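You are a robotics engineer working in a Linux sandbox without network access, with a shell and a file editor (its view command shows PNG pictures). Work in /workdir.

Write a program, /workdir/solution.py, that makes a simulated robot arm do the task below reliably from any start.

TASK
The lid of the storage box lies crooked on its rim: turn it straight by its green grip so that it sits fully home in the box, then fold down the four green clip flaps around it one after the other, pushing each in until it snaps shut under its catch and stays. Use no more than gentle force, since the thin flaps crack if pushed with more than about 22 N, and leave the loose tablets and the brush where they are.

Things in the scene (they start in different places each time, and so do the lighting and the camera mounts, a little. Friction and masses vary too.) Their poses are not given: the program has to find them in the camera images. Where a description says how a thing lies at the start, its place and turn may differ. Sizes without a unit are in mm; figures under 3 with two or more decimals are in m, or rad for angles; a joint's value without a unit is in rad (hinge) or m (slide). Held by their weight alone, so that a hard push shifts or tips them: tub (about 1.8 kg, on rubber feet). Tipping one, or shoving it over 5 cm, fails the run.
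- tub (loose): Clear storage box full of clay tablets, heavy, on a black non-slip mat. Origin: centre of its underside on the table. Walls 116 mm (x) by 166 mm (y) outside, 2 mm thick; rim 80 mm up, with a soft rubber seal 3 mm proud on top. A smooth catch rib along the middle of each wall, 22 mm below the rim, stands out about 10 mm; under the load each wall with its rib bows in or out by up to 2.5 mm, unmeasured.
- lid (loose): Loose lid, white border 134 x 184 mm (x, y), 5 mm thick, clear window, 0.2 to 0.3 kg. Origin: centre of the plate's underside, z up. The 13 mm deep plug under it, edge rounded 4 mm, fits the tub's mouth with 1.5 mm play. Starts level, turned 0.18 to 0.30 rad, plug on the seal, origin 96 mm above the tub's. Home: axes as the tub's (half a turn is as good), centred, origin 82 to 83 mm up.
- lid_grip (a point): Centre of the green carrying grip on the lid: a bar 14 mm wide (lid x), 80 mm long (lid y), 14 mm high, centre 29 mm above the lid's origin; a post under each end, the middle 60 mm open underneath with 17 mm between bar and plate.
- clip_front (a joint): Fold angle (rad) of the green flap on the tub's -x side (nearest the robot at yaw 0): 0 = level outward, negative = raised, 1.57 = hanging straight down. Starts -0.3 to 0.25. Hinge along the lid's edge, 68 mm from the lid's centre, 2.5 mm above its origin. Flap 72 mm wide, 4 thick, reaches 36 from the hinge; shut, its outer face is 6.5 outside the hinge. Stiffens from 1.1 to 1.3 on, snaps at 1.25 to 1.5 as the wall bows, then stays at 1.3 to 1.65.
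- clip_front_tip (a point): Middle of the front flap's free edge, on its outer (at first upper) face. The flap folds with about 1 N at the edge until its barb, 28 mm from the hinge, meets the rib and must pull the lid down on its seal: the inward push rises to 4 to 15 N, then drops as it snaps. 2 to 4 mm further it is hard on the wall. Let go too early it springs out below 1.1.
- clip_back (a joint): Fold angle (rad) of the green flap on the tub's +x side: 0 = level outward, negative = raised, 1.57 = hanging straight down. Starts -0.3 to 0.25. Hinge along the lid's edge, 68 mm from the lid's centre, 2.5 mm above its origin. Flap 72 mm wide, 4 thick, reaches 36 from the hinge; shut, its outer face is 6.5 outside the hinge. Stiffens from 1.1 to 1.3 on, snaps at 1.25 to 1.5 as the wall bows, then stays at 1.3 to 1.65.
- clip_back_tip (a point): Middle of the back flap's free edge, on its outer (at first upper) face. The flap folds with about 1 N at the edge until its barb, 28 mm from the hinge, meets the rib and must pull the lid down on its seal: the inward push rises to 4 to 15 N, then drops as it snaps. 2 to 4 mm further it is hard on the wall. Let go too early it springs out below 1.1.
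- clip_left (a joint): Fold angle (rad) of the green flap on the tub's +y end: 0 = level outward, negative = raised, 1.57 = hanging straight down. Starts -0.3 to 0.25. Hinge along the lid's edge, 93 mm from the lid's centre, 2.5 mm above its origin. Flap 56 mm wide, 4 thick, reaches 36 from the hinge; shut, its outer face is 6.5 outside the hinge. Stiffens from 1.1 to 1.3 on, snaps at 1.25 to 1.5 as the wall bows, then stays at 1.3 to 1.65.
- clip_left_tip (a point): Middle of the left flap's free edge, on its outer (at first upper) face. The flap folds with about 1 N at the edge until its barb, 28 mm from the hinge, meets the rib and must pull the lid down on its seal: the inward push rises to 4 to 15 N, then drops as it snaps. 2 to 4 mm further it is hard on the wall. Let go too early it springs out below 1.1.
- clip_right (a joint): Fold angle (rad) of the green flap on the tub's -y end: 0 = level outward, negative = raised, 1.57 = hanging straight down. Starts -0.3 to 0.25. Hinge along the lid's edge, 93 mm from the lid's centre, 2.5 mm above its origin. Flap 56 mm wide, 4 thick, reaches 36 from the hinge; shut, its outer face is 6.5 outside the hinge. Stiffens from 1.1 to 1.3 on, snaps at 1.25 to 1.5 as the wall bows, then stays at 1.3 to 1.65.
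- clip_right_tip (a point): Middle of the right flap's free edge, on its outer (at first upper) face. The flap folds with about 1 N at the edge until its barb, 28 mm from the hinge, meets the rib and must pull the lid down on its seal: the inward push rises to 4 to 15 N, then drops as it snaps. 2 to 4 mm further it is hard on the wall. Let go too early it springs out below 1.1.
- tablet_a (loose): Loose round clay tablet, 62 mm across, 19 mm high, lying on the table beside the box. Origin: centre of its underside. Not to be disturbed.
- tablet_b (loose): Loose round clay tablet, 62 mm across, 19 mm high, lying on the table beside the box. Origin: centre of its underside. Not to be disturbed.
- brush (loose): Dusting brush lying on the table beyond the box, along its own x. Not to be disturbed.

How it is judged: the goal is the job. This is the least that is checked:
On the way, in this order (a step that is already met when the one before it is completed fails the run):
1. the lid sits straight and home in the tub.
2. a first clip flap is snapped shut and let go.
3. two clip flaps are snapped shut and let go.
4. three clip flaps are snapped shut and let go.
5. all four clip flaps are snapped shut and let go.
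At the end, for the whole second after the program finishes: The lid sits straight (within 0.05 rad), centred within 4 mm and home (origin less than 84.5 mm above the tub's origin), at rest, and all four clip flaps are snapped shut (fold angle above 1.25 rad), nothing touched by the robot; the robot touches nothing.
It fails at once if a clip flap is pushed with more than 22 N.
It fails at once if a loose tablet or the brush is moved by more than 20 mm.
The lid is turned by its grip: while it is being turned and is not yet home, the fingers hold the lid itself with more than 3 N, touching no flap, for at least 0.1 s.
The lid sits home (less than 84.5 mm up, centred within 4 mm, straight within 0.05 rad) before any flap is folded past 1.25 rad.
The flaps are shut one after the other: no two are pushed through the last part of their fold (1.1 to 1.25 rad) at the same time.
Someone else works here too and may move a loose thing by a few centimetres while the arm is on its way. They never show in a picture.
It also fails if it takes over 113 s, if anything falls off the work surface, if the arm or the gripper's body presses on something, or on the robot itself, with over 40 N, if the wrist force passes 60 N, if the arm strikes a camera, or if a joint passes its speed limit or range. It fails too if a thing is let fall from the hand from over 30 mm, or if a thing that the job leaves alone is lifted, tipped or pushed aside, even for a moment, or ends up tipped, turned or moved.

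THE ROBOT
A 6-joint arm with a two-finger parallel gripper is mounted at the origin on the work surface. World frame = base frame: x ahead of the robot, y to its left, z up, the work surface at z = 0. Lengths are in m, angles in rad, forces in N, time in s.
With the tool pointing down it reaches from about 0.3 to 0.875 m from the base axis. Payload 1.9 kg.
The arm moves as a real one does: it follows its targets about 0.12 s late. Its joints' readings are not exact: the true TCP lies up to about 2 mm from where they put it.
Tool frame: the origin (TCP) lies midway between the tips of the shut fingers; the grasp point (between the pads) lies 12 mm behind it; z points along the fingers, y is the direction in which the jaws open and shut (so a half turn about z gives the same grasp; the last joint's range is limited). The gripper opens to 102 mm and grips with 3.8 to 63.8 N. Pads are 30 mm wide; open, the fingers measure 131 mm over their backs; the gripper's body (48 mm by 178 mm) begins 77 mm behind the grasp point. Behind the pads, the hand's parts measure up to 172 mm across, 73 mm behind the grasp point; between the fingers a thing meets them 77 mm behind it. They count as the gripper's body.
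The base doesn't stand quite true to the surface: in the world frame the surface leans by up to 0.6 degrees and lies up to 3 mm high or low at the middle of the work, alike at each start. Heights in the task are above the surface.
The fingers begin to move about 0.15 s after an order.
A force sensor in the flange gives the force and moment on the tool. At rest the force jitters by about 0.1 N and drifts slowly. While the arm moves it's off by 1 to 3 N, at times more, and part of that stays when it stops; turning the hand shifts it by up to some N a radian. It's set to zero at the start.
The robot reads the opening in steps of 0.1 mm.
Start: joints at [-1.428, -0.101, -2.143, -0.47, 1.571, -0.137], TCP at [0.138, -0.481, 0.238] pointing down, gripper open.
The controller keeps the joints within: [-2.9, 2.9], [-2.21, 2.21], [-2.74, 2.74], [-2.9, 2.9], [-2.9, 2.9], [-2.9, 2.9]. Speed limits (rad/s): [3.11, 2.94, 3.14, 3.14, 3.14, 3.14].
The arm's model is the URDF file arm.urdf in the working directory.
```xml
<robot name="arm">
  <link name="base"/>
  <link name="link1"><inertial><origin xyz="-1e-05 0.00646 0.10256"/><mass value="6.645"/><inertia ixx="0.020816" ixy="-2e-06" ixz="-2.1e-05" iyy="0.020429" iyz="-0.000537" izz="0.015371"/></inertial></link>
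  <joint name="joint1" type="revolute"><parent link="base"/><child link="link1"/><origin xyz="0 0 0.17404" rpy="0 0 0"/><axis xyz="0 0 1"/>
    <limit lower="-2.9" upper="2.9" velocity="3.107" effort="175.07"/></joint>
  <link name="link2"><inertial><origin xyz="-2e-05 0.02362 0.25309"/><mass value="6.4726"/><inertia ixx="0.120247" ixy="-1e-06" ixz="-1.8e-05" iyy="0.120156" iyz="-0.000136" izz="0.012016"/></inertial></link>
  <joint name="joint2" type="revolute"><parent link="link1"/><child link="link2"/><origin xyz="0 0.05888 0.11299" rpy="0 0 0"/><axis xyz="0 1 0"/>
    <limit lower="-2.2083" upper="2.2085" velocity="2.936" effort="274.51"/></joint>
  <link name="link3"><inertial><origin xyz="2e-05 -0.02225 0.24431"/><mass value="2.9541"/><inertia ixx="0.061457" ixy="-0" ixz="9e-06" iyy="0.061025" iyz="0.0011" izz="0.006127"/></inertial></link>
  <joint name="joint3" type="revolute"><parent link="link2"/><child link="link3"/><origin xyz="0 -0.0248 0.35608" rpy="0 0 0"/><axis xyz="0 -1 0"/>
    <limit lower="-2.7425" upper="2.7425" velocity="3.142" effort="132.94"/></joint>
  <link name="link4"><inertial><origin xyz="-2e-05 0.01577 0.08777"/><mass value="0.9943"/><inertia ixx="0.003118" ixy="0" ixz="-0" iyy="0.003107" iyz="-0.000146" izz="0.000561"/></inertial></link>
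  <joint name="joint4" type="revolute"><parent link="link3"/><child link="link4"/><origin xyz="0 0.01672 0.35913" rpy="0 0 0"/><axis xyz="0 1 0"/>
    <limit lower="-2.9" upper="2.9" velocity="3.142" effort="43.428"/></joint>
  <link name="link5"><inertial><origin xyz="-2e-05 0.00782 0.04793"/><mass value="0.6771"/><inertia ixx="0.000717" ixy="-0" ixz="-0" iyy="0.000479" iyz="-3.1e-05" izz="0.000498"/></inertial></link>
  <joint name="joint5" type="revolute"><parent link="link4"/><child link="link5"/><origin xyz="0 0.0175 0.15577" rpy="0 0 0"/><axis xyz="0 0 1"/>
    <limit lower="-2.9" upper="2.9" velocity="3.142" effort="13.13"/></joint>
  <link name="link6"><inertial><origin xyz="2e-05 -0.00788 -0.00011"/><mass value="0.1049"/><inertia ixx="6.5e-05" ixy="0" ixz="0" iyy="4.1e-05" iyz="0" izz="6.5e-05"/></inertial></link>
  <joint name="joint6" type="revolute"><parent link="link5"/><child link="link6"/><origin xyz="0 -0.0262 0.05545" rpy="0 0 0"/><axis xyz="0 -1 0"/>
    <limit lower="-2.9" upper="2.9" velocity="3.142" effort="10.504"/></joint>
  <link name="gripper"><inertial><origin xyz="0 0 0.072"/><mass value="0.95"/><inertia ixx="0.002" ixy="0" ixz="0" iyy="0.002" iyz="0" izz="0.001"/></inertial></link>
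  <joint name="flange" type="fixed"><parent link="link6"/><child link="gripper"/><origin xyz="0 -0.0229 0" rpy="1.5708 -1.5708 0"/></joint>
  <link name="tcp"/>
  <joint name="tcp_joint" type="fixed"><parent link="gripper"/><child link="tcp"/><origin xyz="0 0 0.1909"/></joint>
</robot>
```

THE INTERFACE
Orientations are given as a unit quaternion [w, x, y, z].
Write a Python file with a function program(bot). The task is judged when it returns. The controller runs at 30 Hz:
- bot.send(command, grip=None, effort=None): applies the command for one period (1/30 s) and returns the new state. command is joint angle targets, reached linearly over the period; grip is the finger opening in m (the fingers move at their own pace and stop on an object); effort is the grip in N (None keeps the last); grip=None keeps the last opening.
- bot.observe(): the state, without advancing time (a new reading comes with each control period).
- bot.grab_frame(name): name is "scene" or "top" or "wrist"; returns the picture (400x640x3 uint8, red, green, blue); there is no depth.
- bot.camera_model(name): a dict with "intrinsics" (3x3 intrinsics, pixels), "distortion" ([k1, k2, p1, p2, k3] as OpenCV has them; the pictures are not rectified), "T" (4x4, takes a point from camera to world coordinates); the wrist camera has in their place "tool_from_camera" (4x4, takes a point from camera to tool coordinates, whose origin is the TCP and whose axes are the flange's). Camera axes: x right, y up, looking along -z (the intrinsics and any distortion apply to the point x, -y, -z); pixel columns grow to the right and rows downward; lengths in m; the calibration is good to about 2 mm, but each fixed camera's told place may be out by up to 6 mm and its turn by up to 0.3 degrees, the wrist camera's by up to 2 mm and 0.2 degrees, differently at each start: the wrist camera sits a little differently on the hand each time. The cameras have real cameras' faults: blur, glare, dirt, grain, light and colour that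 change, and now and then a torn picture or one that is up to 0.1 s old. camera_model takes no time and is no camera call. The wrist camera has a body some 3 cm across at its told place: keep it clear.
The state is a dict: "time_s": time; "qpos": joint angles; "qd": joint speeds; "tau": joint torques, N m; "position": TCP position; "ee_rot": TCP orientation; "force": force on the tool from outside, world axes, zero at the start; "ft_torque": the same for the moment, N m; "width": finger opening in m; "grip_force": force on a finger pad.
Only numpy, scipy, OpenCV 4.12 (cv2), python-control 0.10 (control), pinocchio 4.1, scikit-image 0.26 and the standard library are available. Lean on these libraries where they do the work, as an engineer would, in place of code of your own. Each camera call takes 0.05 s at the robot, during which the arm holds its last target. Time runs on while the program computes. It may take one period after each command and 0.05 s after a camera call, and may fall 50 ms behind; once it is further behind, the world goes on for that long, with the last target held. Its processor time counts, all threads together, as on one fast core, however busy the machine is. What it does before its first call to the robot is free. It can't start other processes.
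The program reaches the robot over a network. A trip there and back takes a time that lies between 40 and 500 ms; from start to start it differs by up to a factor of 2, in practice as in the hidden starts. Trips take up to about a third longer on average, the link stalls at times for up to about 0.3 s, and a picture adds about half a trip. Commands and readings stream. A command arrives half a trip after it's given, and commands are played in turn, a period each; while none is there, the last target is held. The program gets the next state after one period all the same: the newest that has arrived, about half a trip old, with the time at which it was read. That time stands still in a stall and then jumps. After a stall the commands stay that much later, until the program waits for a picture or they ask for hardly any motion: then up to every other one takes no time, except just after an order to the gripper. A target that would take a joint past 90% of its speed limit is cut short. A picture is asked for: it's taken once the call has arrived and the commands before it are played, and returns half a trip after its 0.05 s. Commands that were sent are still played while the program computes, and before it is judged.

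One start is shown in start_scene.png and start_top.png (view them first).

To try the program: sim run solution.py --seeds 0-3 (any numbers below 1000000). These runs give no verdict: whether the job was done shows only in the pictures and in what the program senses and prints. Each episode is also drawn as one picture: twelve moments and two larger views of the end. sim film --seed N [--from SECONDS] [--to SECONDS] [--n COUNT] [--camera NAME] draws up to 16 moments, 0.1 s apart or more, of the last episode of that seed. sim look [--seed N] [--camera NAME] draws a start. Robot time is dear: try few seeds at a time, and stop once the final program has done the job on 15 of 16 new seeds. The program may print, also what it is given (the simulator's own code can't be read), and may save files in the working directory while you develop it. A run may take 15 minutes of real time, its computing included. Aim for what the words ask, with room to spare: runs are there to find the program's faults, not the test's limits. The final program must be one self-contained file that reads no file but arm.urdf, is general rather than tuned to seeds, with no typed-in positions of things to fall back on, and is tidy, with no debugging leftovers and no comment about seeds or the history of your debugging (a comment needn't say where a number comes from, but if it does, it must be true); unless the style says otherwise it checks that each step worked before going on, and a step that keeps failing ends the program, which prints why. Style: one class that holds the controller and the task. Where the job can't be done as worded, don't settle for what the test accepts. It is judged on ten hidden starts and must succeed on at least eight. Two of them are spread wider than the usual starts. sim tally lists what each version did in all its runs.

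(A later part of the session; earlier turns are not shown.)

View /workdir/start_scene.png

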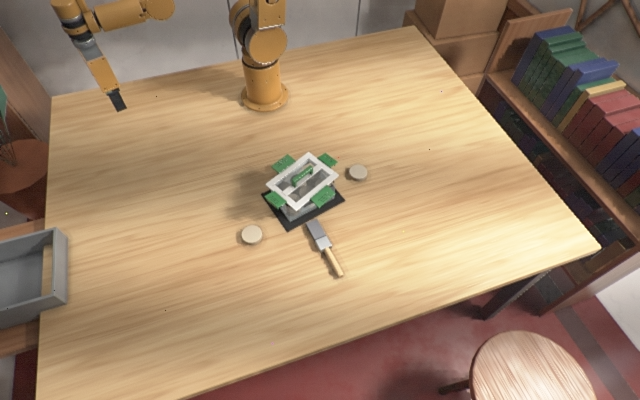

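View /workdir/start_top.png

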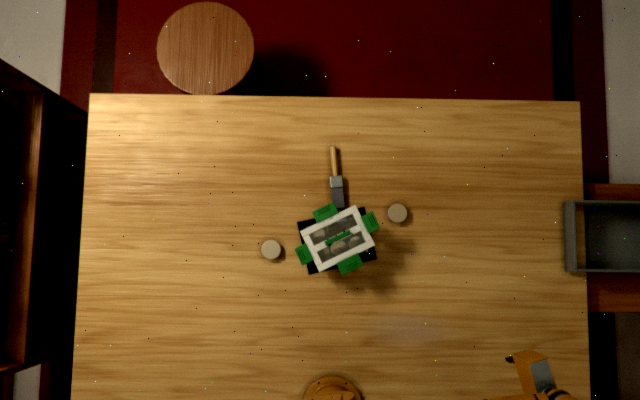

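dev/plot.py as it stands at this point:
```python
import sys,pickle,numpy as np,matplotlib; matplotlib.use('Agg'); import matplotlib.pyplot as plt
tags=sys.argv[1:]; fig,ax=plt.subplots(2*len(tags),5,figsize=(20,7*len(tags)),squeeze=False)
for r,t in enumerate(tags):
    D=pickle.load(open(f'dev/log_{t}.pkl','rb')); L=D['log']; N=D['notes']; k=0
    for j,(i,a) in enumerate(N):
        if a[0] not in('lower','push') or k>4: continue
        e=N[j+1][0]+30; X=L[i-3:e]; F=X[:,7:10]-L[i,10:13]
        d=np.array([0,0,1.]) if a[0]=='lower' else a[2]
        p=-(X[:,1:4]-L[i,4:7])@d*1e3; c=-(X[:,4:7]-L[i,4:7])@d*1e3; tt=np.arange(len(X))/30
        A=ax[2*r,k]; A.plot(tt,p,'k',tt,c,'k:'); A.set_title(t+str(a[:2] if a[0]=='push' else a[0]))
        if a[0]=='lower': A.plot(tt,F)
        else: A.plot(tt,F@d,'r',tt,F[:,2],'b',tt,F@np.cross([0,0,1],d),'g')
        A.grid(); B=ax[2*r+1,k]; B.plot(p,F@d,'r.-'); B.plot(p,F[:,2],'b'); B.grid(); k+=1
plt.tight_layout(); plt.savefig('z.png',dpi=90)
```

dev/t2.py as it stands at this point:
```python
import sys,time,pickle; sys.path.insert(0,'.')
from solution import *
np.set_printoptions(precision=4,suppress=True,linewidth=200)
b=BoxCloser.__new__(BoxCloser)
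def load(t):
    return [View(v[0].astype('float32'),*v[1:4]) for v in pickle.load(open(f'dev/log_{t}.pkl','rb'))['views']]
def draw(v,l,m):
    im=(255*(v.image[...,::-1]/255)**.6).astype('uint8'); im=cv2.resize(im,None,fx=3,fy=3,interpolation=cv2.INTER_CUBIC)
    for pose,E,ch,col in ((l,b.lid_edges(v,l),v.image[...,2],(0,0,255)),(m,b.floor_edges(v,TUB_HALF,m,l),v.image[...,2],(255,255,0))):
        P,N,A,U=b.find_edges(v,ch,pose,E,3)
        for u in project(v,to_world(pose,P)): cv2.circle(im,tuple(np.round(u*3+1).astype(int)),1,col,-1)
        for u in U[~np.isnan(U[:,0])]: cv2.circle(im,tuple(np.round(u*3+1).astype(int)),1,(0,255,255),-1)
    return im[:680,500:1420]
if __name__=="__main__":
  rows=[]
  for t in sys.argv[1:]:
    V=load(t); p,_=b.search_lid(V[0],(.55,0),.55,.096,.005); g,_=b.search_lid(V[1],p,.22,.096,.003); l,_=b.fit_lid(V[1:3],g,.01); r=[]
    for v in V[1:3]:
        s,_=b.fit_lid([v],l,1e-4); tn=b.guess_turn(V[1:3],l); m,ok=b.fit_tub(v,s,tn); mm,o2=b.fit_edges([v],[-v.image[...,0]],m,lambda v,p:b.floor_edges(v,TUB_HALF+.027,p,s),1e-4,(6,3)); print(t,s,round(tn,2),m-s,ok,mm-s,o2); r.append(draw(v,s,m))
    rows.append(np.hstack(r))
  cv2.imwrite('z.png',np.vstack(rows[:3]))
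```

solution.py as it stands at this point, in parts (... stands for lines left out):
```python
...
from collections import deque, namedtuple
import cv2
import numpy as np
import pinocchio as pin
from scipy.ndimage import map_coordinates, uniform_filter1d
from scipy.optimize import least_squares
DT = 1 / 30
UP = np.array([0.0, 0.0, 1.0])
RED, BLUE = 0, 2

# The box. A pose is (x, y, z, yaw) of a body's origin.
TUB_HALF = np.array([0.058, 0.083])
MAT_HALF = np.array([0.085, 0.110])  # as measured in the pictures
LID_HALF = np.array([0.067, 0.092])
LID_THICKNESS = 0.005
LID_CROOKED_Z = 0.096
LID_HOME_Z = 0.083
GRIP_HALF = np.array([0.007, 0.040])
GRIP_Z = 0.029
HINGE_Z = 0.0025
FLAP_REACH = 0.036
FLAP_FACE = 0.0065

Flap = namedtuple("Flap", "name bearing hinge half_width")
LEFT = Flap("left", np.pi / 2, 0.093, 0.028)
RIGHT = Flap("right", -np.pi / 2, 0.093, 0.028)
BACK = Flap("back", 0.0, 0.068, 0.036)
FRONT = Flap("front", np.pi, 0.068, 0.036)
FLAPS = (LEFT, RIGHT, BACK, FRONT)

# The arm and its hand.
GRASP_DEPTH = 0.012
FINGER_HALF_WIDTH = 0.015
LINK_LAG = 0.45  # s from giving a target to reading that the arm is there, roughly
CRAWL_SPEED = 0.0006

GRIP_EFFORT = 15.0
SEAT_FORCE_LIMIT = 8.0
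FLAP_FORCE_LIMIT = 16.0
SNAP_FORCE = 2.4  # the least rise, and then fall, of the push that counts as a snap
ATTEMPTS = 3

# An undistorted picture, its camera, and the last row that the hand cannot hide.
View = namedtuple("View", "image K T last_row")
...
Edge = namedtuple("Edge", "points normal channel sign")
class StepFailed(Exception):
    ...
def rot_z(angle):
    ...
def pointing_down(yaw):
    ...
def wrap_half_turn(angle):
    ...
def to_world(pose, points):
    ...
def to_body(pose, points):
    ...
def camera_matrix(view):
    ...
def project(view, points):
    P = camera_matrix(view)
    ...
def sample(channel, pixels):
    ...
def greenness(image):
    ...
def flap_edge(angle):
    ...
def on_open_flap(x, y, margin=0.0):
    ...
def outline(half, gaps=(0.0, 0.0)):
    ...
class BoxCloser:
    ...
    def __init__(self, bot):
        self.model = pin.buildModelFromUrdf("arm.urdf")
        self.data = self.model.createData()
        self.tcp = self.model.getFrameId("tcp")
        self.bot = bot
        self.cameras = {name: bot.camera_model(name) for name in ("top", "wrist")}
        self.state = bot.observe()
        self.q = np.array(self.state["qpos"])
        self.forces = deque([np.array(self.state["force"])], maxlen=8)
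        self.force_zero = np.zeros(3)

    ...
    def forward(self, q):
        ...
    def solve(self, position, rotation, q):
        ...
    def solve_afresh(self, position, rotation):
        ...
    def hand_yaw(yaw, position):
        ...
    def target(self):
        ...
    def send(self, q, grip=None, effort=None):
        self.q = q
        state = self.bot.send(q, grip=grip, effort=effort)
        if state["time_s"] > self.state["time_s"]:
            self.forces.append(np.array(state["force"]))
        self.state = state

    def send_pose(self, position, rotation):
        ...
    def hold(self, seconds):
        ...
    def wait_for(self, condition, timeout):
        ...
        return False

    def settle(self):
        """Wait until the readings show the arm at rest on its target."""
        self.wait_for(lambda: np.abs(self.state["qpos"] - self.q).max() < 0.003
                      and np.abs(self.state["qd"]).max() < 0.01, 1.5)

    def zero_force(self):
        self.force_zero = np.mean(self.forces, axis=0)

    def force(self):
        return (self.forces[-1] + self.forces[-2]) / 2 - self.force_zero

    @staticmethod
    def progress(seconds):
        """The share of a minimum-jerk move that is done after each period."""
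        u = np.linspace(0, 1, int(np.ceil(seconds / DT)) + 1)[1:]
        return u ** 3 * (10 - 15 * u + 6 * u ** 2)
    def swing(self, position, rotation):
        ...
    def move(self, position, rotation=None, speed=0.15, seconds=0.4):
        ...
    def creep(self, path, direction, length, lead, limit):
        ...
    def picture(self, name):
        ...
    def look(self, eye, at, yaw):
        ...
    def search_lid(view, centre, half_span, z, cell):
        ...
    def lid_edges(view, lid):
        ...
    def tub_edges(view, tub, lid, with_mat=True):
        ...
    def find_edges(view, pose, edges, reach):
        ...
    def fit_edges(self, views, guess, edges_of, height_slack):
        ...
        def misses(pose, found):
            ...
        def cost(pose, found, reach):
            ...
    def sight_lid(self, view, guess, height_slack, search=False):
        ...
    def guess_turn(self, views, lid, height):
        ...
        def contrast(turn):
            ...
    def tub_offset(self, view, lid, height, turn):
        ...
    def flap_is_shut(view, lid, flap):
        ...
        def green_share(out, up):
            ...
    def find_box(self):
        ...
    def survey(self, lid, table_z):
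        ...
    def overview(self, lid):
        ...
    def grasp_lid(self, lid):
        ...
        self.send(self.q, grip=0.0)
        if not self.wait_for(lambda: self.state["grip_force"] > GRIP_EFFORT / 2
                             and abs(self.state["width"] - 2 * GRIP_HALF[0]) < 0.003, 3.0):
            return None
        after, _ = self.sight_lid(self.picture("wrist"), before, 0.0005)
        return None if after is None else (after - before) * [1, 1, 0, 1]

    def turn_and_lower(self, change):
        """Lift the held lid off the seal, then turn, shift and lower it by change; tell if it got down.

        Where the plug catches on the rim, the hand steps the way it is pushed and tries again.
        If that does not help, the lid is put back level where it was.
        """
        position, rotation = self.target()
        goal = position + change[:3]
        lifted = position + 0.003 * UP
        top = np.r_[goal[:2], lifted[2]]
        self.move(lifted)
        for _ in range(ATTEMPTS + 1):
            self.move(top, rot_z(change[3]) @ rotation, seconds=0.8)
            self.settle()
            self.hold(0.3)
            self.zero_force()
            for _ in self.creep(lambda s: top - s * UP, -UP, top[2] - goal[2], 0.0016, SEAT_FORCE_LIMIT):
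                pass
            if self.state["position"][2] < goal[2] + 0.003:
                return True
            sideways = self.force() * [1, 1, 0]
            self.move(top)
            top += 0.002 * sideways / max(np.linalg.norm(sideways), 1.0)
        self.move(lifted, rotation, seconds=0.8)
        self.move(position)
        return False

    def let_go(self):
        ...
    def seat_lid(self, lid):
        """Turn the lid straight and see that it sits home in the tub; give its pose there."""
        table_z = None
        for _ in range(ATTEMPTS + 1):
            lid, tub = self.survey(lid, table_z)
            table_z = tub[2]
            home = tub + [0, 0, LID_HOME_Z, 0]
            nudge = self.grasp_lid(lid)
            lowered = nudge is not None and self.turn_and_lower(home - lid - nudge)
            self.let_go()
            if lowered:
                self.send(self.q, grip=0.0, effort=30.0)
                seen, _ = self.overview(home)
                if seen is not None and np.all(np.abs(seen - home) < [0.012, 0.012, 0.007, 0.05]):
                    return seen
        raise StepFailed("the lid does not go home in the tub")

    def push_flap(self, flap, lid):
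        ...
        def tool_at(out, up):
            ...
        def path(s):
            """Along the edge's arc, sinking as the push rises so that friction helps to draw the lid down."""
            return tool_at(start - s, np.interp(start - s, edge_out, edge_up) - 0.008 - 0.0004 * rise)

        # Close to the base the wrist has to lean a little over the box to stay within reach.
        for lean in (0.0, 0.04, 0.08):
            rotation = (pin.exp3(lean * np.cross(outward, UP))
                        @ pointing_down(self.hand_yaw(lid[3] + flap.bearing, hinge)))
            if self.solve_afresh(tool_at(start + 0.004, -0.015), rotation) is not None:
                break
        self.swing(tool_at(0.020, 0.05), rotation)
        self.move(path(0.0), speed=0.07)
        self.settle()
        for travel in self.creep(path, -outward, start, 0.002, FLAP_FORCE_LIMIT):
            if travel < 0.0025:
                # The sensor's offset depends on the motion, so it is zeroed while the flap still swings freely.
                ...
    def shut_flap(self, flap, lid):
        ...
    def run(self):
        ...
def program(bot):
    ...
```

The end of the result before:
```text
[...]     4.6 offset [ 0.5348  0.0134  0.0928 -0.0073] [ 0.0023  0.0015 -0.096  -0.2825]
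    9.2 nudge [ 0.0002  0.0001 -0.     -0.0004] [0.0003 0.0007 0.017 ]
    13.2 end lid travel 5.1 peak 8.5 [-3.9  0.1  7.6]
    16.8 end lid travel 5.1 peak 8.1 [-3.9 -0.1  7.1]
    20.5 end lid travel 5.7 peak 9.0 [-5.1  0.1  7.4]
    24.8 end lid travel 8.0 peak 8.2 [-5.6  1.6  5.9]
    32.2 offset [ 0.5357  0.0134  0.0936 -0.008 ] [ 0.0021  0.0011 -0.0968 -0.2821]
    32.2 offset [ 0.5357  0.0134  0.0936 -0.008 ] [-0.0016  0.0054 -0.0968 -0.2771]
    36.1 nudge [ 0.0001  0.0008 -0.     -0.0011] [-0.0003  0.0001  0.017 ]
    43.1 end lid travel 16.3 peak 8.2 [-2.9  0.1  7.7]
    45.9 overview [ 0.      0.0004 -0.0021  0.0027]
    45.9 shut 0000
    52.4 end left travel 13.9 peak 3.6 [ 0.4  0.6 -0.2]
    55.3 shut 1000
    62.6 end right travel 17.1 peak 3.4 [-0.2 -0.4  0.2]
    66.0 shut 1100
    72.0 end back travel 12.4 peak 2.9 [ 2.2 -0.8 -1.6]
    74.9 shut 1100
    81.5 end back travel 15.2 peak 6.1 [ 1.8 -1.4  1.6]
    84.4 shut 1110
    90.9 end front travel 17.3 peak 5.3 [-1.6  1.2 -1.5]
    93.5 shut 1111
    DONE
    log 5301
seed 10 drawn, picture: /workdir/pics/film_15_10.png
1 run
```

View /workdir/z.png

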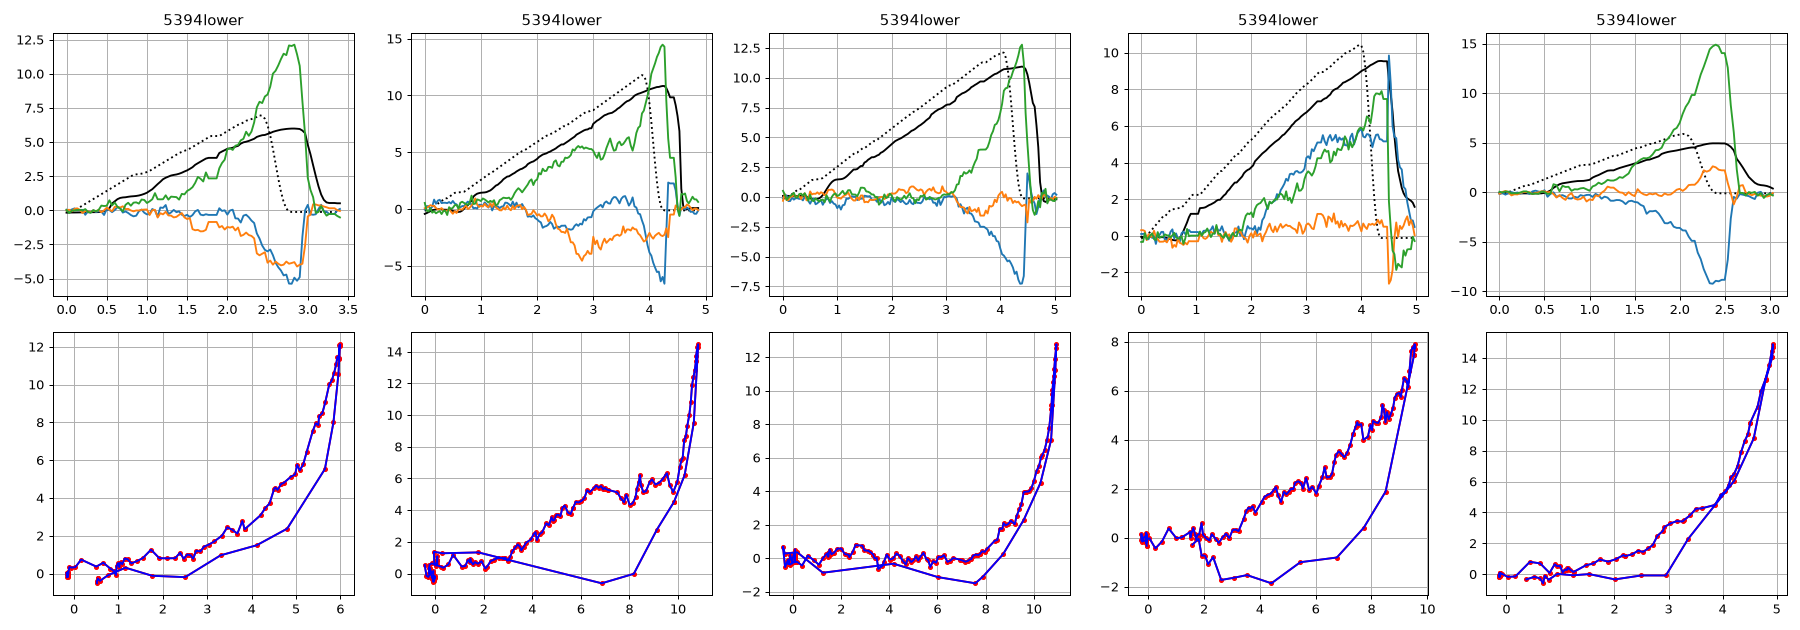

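```bash
cd /workdir; sed -i 's/^GRIP_EFFORT = 15.0/GRIP_EFFORT = 45.0  # firm enough that the lid does not pivot between the pads/; s/^SEAT_FORCE_LIMIT = 8.0/SEAT_FORCE_LIMIT = 7.0/; s/grip=0.0, effort=30.0/grip=0.0/' solution.py
cat solution.py dev/wrap.txt - > dev/fa.py <<'E'
_t=BoxCloser.turn_and_lower; n=[0]
def t(s,c):
    n[0]+=1; return _t(s,c+([0,.005,0,.01] if n[0]==1 else 0))
BoxCloser.turn_and_lower=t
E
sim run dev/fa.py --seeds 9; python3 dev/plot.py 5394; cat > dev/cue.py <<'E'
import sys,pickle,numpy as np
np.set_printoptions(precision=2,suppress=True,linewidth=200)
D=pickle.load(open(f'dev/log_{sys.argv[1]}.pkl','rb'));L=D['log'];N=D['notes']
for j,(i,a) in enumerate(N):
  if a[0]=='lower':
    e=N[j+1][0]
    for k in (e-8,e,e+5,e+10):
        F=L[k,7:10]-L[i,10:13]; M=L[k,13:16]-L[i-6:i,13:16].mean(0); P=M+.221*np.cross([0,0,1],F)
        print(L[i,4:6]*1e3,F,M,'r',np.array([-P[1],P[0]])/F[2]*1e3)
    print()
E
python3 dev/cue.py 5394
```

View /workdir/z.png

```text
seed 9: ran (94.27 s, 0.71 s of it while the program computed)
  peaks (forces smoothed over 0.04 s; joint_speed as a share of its limit): {'wrist_N': 14.09, 'joint_speed': 0.67}
  printed:
    0.3 top [ 0.62   -0.05    0.096   0.5292]
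    4.2 offset [ 0.6173 -0.0588  0.0941  0.503 ] [-0.0004 -0.0008 -0.096  -0.3004]
    4.2 offset [ 0.6173 -0.0588  0.0941  0.503 ] [-0.0006 -0.0029 -0.096  -0.2861]
    8.4 nudge [-0.0014 -0.0005 -0.     -0.0019] [-0.0034  0.0038  0.017 ]
    12.7 end lid travel 5.5 peak 8.1 [-1.5 -2.2  7.6]
    16.6 end lid travel 5.7 peak 7.0 [-2.3 -1.9  6.4]
    20.9 end lid travel 6.1 peak 7.5 [-2.3 -2.3  6.7]
    25.2 end lid travel 6.3 peak 7.1 [ 0.5 -1.3  7. ]
    31.4 offset [ 0.6163 -0.0602  0.0948  0.5033] [ 0.0007 -0.0019 -0.0967 -0.2839]
    31.4 offset [ 0.6163 -0.0602  0.0948  0.5033] [ 0.0006  0.0011 -0.0967 -0.2979]
    36.5 nudge [-0.0014 -0.0006  0.     -0.0011] [-0.0038  0.0042  0.017 ]
    42.9 end lid travel 11.9 peak 7.0 [ 1.6 -5.9  3.5]
    49.8 end lid travel 16.3 peak 6.9 [-3.2  0.5  6.6]
    52.9 overview [-0.0004  0.0002 -0.0006  0.0018]
    52.9 shut 0000
    59.8 end left travel 12.2 peak 3.5 [ 0.2  0.8 -0.7]
    63.4 shut 1000
    71.0 end right travel 15.4 peak 6.7 [ 0.9 -1.6 -1.6]
    74.2 shut 1100
    80.9 end back travel 14.3 peak 6.2 [1.3 0.3 0.3]
    83.7 shut 1110
    89.8 end front travel 12.1 peak 4.4 [-0.5 -0.1 -0.4]
    92.4 shut 1111
    DONE
    log 5394
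seed 9 drawn, picture: /workdir/pics/film_16_9.png
1 run
[614.77 -51.38] [-0.44 -1.09  4.74] [-0.06  0.18  0.01] r [-17.23  38.08]
[614.77 -51.38] [-2.71 -2.71  9.27] [-0.07  0.76  0.05] r [-17.83  56.66]
[614.77 -51.38] [-5.41 -3.22 12.91] [0.04 1.37 0.09] r [-13.6   57.92]
[614.77 -51.38] [-7.06 -3.35 14.85] [0.11 1.79 0.13] r [-15.24  57.44]

[613.64 -53.03] [-1.31 -0.85  4.52] [0.11 0.23 0.06] r [13.98 65.77]
[613.64 -53.03] [-2.34 -2.05  6.8 ] [0.12 0.55 0.13] r [-4.92 83.96]
[613.64 -53.03] [-4.5  -2.71 10.43] [0.22 1.01 0.25] r [-1.47 78.64]
[613.64 -53.03] [-4.91 -3.22 11.84] [0.24 1.16 0.29] r [-6.24 80.  ]

[612.09 -54.3 ] [-0.86 -0.92  4.1 ] [0.11 0.24 0.06] r [-12.96  76.5 ]
[612.09 -54.3 ] [-2.44 -2.27  7.23] [0.05 0.61 0.15] r [-10.    75.87]
[612.09 -54.3 ] [-3.78 -3.04  9.7 ] [0.18 0.95 0.27] r [-11.63  88.02]
[612.09 -54.3 ] [-4.08 -2.99  9.53] [0.17 0.97 0.28] r [-6.87 86.76]

[610.69 -55.72] [ 0.39 -1.12  5.54] [ 0.07 -0.03 -0.05] r [-10.37  56.46]
[610.69 -55.72] [ 0.75 -1.02  7.05] [-0.   -0.03 -0.06] r [-18.78  31.56]
[610.69 -55.72] [ 0.46 -1.93  9.29] [-0.    0.02 -0.08] r [-13.31  45.55]
[610.69 -55.72] [ 1.31 -2.71  9.66] [-0.02 -0.02 -0.12] r [-27.39  59.44]

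[614.52 -55.85] [ 1.06 -5.28  3.62] [-1.05 -0.24  0.04] r [ 2.88 32.69]
[614.52 -55.85] [ 1.7  -5.45  3.51] [-1.08 -0.26  0.03] r [-33.22  35.44]
[614.52 -55.85] [ 1.71 -5.58  3.08] [-1.08 -0.23  0.04] r [-49.17  49.91]
[614.52 -55.85] [ 2.14 -5.47  2.74] [-1.13 -0.34  0.04] r [-48.67  29.1 ]

[615.03 -57.78] [-2.05  0.12  4.07] [0.16 0.39 0.04] r [15.15 32.88]
[615.03 -57.78] [-3.4   0.33  7.06] [0.24 0.71 0.04] r [ 5.28 23.82]
[615.03 -57.78] [-2.84  0.36  7.26] [0.23 0.64 0.04] r [-1.82 20.11]
[615.03 -57.78] [-2.65  0.28  7.51] [0.21 0.56 0.04] r [ 3.74 19.78]
```

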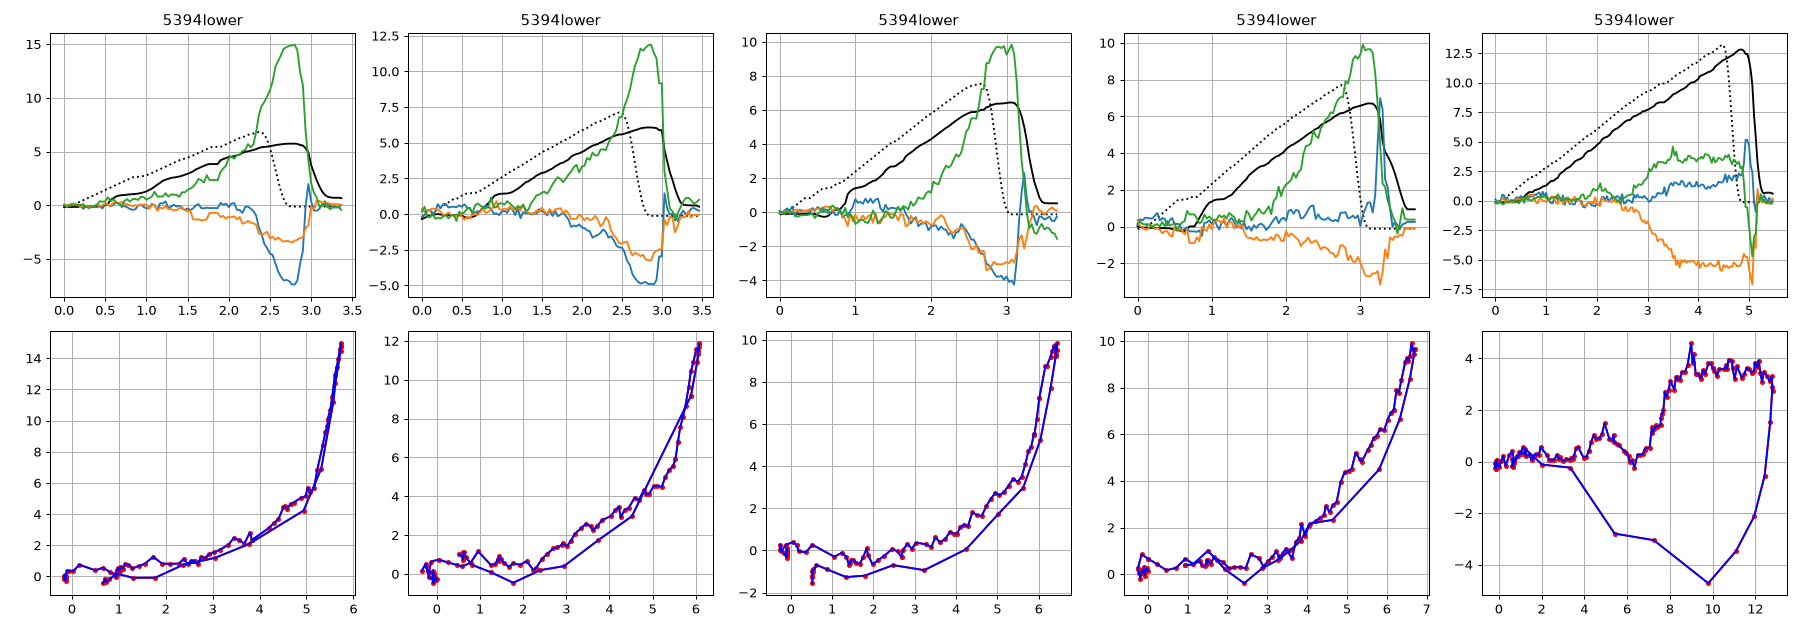

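```bash
cd /workdir; cat > dev/t4.py <<'E'
import sys; sys.path.insert(0,'.'); sys.path.insert(0,'dev')
from t2 import *
np.set_printoptions(precision=2)
def fit6(v,l):
    p=np.r_[l,0,0]
    def W(p,P): return P@(pin.exp3(np.r_[p[4:],0])@rot_z(p[3])).T+p[:3]
    P,N,A,U=b.find_edges(v,l,b.lid_edges(v,l),4); k=~np.isnan(U[:,0])
    r=least_squares(lambda p:np.sum((project(v,W(p,P[k]))-U[k])*A[k],1),p,loss='cauchy',f_scale=.5,x_scale=[1,1,1,10,10,10])
    return r.x,np.std(r.fun)
for t in '2373 1905 8008 9165 5394 5301 1919'.split():
    V=load(t); p,_=b.search_lid(V[0],(.55,0),.55,.096,.005); print(t)
    for i in (1,2,3,-3,-2):
        v=V[i]; g,_=b.search_lid(v,p,.22,.094 if i>0 else .08,.003); l,ok=b.fit_edges([v],g,b.lid_edges,.01); x,s=fit6(v,l)
        print('  ',i,ok,'eye',(v.T[:3,3]-l[:3]),'4dof',l[:3]*1e3,'6dof',x[:3]*1e3,'tilt deg',np.degrees(x[4:]),round(s,2))
E
python3 dev/t4.py
```

```text
2373
   1 True eye [-0.07 -0.22  0.29] 4dof [579.64 -15.3   93.13] 6dof [713.49  82.3   10.65] tilt deg [-42.96  60.02] 0.08
   2 True eye [0.07 0.21 0.29] 4dof [583.11 -14.59  94.34] 6dof [544.28   1.46  95.5 ] tilt deg [ -2.35 -39.02] 0.05
   3 True eye [ 0.04 -0.07  0.23] 4dof [580.01 -11.8   92.78] 6dof [579.29 -11.99  93.19] tilt deg [-0.1  -3.08] 0.21
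   -3 True eye [0.   0.   0.35] 4dof [584.75 -11.32  78.98] 6dof [584.76 -11.05  78.98] tilt deg [-0.79 -0.04] 0.17
   -2 True eye [-0.    0.    0.35] 4dof [585.23 -11.34  79.85] 6dof [585.23 -11.24  79.85] tilt deg [-0.31 -0.04] 0.14
1905
   1 True eye [-0.13 -0.18  0.29] 4dof [534.26 -16.85  92.85] 6dof [441.72  34.72 253.44] tilt deg [-36.84  68.32] 0.14
   2 True eye [0.12 0.18 0.29] 4dof [539.35 -15.47  93.24] 6dof [531.65  15.25 106.37] tilt deg [-12.35 -20.18] 0.05
   3 True eye [ 0.02 -0.08  0.23] 4dof [534.38 -13.12  91.51] 6dof [534.8  -13.22  89.85] tilt deg [-0.91  1.6 ] 0.12
   -3 True eye [ 0.   -0.    0.35] 4dof [542.3  -13.19  77.33] 6dof [542.36 -12.94  77.34] tilt deg [-0.76  0.11] 0.14
   -2 True eye [0.   0.   0.35] 4dof [542.42 -13.34  77.68] 6dof [542.44 -13.23  77.68] tilt deg [-0.34  0.04] 0.12
8008
   1 True eye [ 0.13 -0.18  0.29] 4dof [514.46 183.51  92.99] 6dof [514.49  25.97 235.32] tilt deg [-25.18 -71.34] 0.06
   2 True eye [-0.14  0.18  0.29] 4dof [513.71 187.83  93.35] 6dof [398.41 202.29 335.94] tilt deg [ 6.4  64.65] 0.05
   3 True eye [-0.03  0.07  0.23] 4dof [514.28 189.29  90.09] 6dof [514.06 189.28  90.67] tilt deg [-0.66 -0.68] 0.06
   -3 True eye [ 0.   -0.    0.35] 4dof [513.77 184.86  77.6 ] 6dof [513.75 184.98  77.59] tilt deg [-0.41 -0.28] 0.08
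   -2 True eye [-0.    0.    0.35] 4dof [514.04 184.93  77.8 ] 6dof [514.   185.03  77.8 ] tilt deg [-0.38 -0.37] 0.08
9165
   1 True eye [-0.03 -0.22  0.29] 4dof [607.21  65.41  92.88] 6dof [651.36 -88.4  229.02] tilt deg [-23.25  50.12] 0.11
   2 True eye [0.03 0.22 0.29] 4dof [610.4   64.2   93.59] 6dof [ 429.53 -473.03 -343.62] tilt deg [ 60.07 -49.5 ] 0.05
   3 True eye [ 0.05 -0.07  0.23] 4dof [607.44  70.94  92.88] 6dof [607.76  71.04  91.88] tilt deg [-1.01  0.93] 0.2
   -3 True eye [0.   0.   0.35] 4dof [604.77  69.99  77.45] 6dof [604.71  70.25  77.37] tilt deg [-0.77 -0.16] 0.17
   -2 True eye [-0.   -0.    0.35] 4dof [604.87  70.08  77.71] 6dof [604.83  70.25  77.68] tilt deg [-0.51 -0.16] 0.15
5394
   1 True eye [-0.01 -0.22  0.29] 4dof [616.15 -58.28  93.64] 6dof [ 639.71 -280.61  281.59] tilt deg [-7.8  37.56] 0.13
   2 True eye [0.01 0.23 0.29] 4dof [618.53 -58.54  94.39] 6dof [ 702.53 -127.36  151.41] tilt deg [70.37 10.78] 0.07
   3 True eye [ 0.06 -0.06  0.23] 4dof [613.9  -55.01  94.62] 6dof [614.77 -54.67  92.5 ] tilt deg [-2.5   2.54] 0.12
   -3 True eye [0.   0.   0.35] 4dof [615.84 -59.51  79.07] 6dof [615.83 -59.33  79.09] tilt deg [-0.54  0.  ] 0.13
   -2 True eye [-0.    0.    0.35] 4dof [616.63 -59.75  80.38] 6dof [616.6  -59.57  80.41] tilt deg [-0.52 -0.13] 0.13
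5301
   1 True eye [ 0.13 -0.19  0.29] 4dof [534.65  12.21  93.2 ] 6dof [ 579.18 -191.41  281.27] tilt deg [-11.3  -64.01] 0.09
   2 True eye [-0.13  0.19  0.29] 4dof [534.55  15.09  93.59] 6dof [456.4   20.35 318.24] tilt deg [-3.91 50.86] 0.07
   3 True eye [-0.02  0.08  0.23] 4dof [535.04  14.14  89.81] 6dof [535.34  14.1   90.74] tilt deg [-0.41  1.02] 0.18
   -3 True eye [ 0.   -0.    0.35] 4dof [535.31  17.42  76.74] 6dof [535.28  17.47  76.73] tilt deg [-0.2  -0.27] 0.08
   -2 True eye [-0.    0.    0.35] 4dof [536.41  16.87  77.6 ] 6dof [536.33  16.97  77.58] tilt deg [-0.43 -0.6 ] 0.12
1919
   1 True eye [ 0.08 -0.17  0.31] 4dof [538.55 103.11  87.87] 6dof [538.57 105.78  86.69] tilt deg [-1.26  0.56] 0.16
   2 True eye [-0.09  0.17  0.3 ] 4dof [540.68 102.33  93.78] 6dof [406.95 150.97 311.58] tilt deg [75.65 17.24] 0.04
   3 True eye [-0.01  0.07  0.23] 4dof [541.47 104.34  88.98] 6dof [541.27 104.37  89.35] tilt deg [-0.58 -0.53] 0.05
   -3 True eye [ 0.   -0.    0.35] 4dof [541.14 103.62  76.31] 6dof [541.18 103.85  76.31] tilt deg [-0.71 -0.05] 0.08
   -2 True eye [-0.    0.    0.35] 4dof [541.45 103.41  75.92] 6dof [541.4  103.52  75.9 ] tilt deg [-0.48 -0.42] 0.14
```

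```bash
cd /workdir; python3 - <<'E'
s=open('solution.py').read()
def rep(a,b):
    global s
    assert s.count(a)==1,a
    s=s.replace(a,b)
rep('''        self.forces = deque([np.array(self.state["force"])], maxlen=8)
        self.force_zero = np.zeros(3)
''','''        self.wrenches = deque([np.zeros(6)] * 8, maxlen=8)
        self.wrench_zero = np.zeros(6)
''')
rep('''self.forces.append(np.array(state["force"]))''','''self.wrenches.append(np.r_[state["force"], state["ft_torque"]])''')
rep('''    def zero_force(self):
        self.force_zero = np.mean(self.forces, axis=0)

    def force(self):
        return (self.forces[-1] + self.forces[-2]) / 2 - self.force_zero
''','''    def zero_sensor(self):
        self.wrench_zero = np.mean(self.wrenches, axis=0)

    def wrench(self):
        """The force on the tool and the moment about the flange since the sensor was zeroed."""
        return (self.wrenches[-1] + self.wrenches[-2]) / 2 - self.wrench_zero

    def force(self):
        return self.wrench()[:3]
''')
s=s.replace("self.zero_force()","self.zero_sensor()")
rep('''            sideways = self.force() * [1, 1, 0]
            self.move(top)
            top += 0.002 * sideways / max(np.linalg.norm(sideways), 1.0)
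''','''            away = self.away_from_rim()
            self.move(top)
            top += 0.002 * away
''')
rep('''    def turn_and_lower(''','''    def away_from_rim(self):
        """The level direction away from where the held lid's plug bears on the rim, by force and moment."""
        force, moment = np.split(self.wrench(), 2)
        flange_above_plug = TOOL_LENGTH + GRIP_Z - GRASP_DEPTH + PLUG_DEPTH
        tipping = moment + flange_above_plug * np.cross(UP, force)
        away = force * [1, 1, 0] + np.cross(tipping, UP) / TUB_HALF.mean()
        return away / max(np.linalg.norm(away), 1.0)

    def turn_and_lower(''')
rep("the hand steps the way it is pushed and tries again","the hand steps away from that place and tries again")
rep("GRASP_DEPTH = 0.012\n","TOOL_LENGTH = 0.191\nGRASP_DEPTH = 0.012\n")
rep("LID_CROOKED_Z = 0.096\n","PLUG_DEPTH = 0.013\nLID_CROOKED_Z = 0.096\n")
rep("SEAT_FORCE_LIMIT = 7.0","SEAT_FORCE_LIMIT = 8.0")
open('solution.py','w').write(s)
E
sed -i 's/s.force_zero/s.wrench_zero[:3]/' dev/wrap.txt
cat solution.py dev/wrap.txt - > dev/fa.py <<'E'
_t=BoxCloser.turn_and_lower; n=[0]
def t(s,c):
    n[0]+=1; return _t(s,c+([-.0045,.003,0,0] if n[0]==1 else 0))
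BoxCloser.turn_and_lower=t
E
cat solution.py dev/wrap.txt > dev/run.py; sim run dev/fa.py --seeds 11; sim run dev/run.py --seeds 12-15
```

```text
seed 11: ran (83.76 s, 0.72 s of it while the program computed)
  peaks (forces smoothed over 0.04 s; joint_speed as a share of its limit): {'wrist_N': 16.7, 'joint_speed': 0.67}
  printed:
    0.2 top [ 0.515   0.1     0.096  -0.1908]
    4.2 UNCLEAR lid_edges [ 0.52    0.0934  0.0929 -0.1891]
    4.2 offset [ 0.5204  0.0952  0.0929 -0.1902] [-0.0005 -0.0009 -0.096  -0.189 ]
    4.2 offset [ 0.5204  0.0952  0.0929 -0.1902] [ 0.0023 -0.0048 -0.096  -0.1971]
    8.9 nudge [ 0.0023 -0.0002 -0.     -0.003 ] [0.003  0.0038 0.017 ]
    12.9 end lid travel 5.8 peak 9.6 [-3.8 -3.   8.3]
    16.8 end lid travel 5.9 peak 8.5 [-1.8 -3.1  7.7]
    20.6 end lid travel 6.1 peak 8.5 [-1.3 -2.4  8.1]
    24.3 end lid travel 6.2 peak 8.5 [0.7 1.4 8.3]
    31.2 UNCLEAR lid_edges [ 0.5231  0.0937  0.0932 -0.1901]
    31.2 offset [ 0.5233  0.0953  0.0932 -0.1909] [-0.0004 -0.0045 -0.0963 -0.1943]
    31.2 offset [ 0.5233  0.0953  0.0932 -0.1909] [-0.0034 -0.0001 -0.0963 -0.1884]
    35.0 nudge [ 0.0023  0.0002 -0.     -0.0027] [0.0024 0.0028 0.017 ]
    42.0 end lid travel 16.0 peak 8.0 [-3.6  0.4  7.1]
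    44.9 overview [-0.0008  0.0016 -0.0018  0.0023]
    44.9 shut 0000
    50.4 end left travel 10.4 peak 3.8 [1.1 0.6 0. ]
    53.4 shut 1000
    60.6 end right travel 15.5 peak 5.9 [-0.1 -1.1 -0.6]
    64.1 shut 1100
    70.3 end back travel 14.6 peak 5.6 [ 1.4 -1.1  1.2]
    73.1 shut 1110
    79.6 end front travel 17.4 peak 4.4 [-0.9 -0.4 -0.7]
    82.1 shut 1111
    DONE
    log 7352
seed 11 drawn, picture: /workdir/pics/film_17_11.png
1 run
seed 12: ran (70.48 s, 0.4 s of it while the program computed)
  peaks (forces smoothed over 0.04 s; joint_speed as a share of its limit): {'wrist_N': 9.42, 'joint_speed': 0.68}
  printed:
    0.3 top [ 0.58    0.175   0.096  -0.0708]
    4.6 offset [ 0.5791  0.1676  0.0933 -0.0732] [ 0.      0.0041 -0.096  -0.1892]
    4.6 offset [ 0.5791  0.1676  0.0933 -0.0732] [ 0.002   0.0021 -0.096  -0.1944]
    9.7 nudge [ 0.0012  0.0003 -0.     -0.0037] [-0.0008  0.0046  0.017 ]
    16.9 end lid travel 15.8 peak 5.6 [-2.5  0.2  5.4]
    19.9 overview [-0.0009  0.0018 -0.0003  0.0018]
    19.9 shut 0000
    26.2 end left travel 11.1 peak 5.3 [0.8 0.8 2.9]
    29.4 shut 1000
    37.7 end right travel 17.4 peak 4.2 [-0.6  0.2  1. ]
    41.2 shut 1100
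    47.6 end back travel 11.6 peak 6.7 [ 1.  -1.9  1.7]
    50.5 shut 1100
    56.6 end back travel 11.3 peak 8.7 [2.  0.  1.6]
    59.5 shut 1110
    65.9 end front travel 14.1 peak 2.1 [ 0.2 -0.7  0.6]
    68.6 shut 1111
    DONE
    log 2517
seed 13: ran (57.98 s, 0.4 s of it while the program computed)
  peaks (forces smoothed over 0.04 s; joint_speed as a share of its limit): {'wrist_N': 6.63, 'joint_speed': 0.67}
  printed:
    0.2 top [ 0.605   0.145   0.096  -0.0108]
    4.3 offset [ 0.6008  0.1359  0.0932 -0.0194] [ 0.0006 -0.0015 -0.096  -0.1767]
    4.3 offset [ 0.6008  0.1359  0.0932 -0.0194] [ 0.0025 -0.0033 -0.096  -0.1828]
    8.9 nudge [ 0.0026  0.0001 -0.     -0.0023] [0.0003 0.0063 0.017 ]
    16.0 end lid travel 15.8 peak 5.1 [-0.7 -0.7  5. ]
    18.8 overview [-0.0018  0.0016 -0.0006 -0.0005]
    18.8 shut 0000
    25.2 end left travel 12.2 peak 2.6 [0.1 0.  0.7]
    28.2 shut 1000
    35.0 end right travel 14.7 peak 4.6 [-0.6 -0.  -1. ]
    38.4 shut 1100
    45.2 end back travel 17.8 peak 5.5 [ 0.5 -1.1  0.4]
    48.0 shut 1110
    53.8 end front travel 13.5 peak 2.9 [-0.3 -0.5 -0.3]
    56.3 shut 1111
    DONE
    log 8943
seed 14: ran (68.14 s, 0.39 s of it while the program computed)
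  peaks (forces smoothed over 0.04 s; joint_speed as a share of its limit): {'wrist_N': 7.75, 'joint_speed': 0.67}
  printed:
    0.2 top [ 0.51   -0.105   0.096   0.5892]
    3.9 offset [ 0.5129 -0.114   0.0934  0.5454] [-0.001   0.0021 -0.096  -0.2744]
    3.9 offset [ 0.5129 -0.114   0.0934  0.5454] [-0.0004 -0.0001 -0.096  -0.2624]
    7.6 nudge [-0.0011 -0.0007 -0.      0.0013] [-0.0017  0.0044  0.017 ]
    14.6 end lid travel 15.6 peak 6.7 [ 0.1 -4.3  5.1]
    17.5 overview [-0.0001  0.0017 -0.0007  0.0022]
    17.5 shut 0000
    24.0 end left travel 12.4 peak 3.0 [-0.7 -0.1  0.1]
    27.4 shut 1000
    35.3 end right travel 19.0 peak 4.1 [ 0.1 -0.2 -0.6]
    38.3 shut 1100
    44.9 end back travel 15.6 peak 6.2 [1.5 0.7 0.8]
    47.6 shut 1100
    54.2 end back travel 16.3 peak 7.8 [2.1 1.2 1.5]
    57.0 shut 1110
    63.9 end front travel 18.9 peak 5.3 [-1.1  0.2 -1.4]
    66.4 shut 1111
    DONE
    log 6443
seed 15: ran (59.15 s, 0.38 s of it while the program computed)
  peaks (forces smoothed over 0.04 s; joint_speed as a share of its limit): {'wrist_N': 5.99, 'joint_speed': 0.67}
  printed:
    0.2 top [ 0.54    0.      0.096  -0.1308]
    4.3 offset [ 0.5405 -0.0077  0.094  -0.1511] [-0.0006  0.0043 -0.096  -0.2193]
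    4.3 offset [ 0.5405 -0.0077  0.094  -0.1511] [ 0.0015  0.0021 -0.096  -0.2222]
    9.1 nudge [-0.0002  0.0004 -0.     -0.0017] [-0.0007  0.0012  0.017 ]
    16.2 end lid travel 15.7 peak 4.7 [-1.4  0.3  4.4]
    19.0 overview [ 0.0002  0.0003 -0.001  -0.0003]
    19.0 shut 0000
    25.4 end left travel 13.8 peak 4.5 [0.1 1.  0.3]
    28.3 shut 1000
    36.0 end right travel 17.3 peak 3.7 [-0.7  0.1 -0.7]
    39.4 shut 1100
    46.1 end back travel 16.0 peak 6.2 [ 1.3 -1.4 -0.3]
    49.0 shut 1110
    54.9 end front travel 13.9 peak 3.7 [-1.   0.1 -0.6]
    57.5 shut 1111
    DONE
    log 3012
seed 12 drawn, picture: /workdir/pics/film_21_12.png
seed 13 drawn, picture: /workdir/pics/film_21_13.png
seed 14 drawn, picture: /workdir/pics/film_21_14.png
seed 15 drawn, picture: /workdir/pics/film_21_15.png
4 run
```

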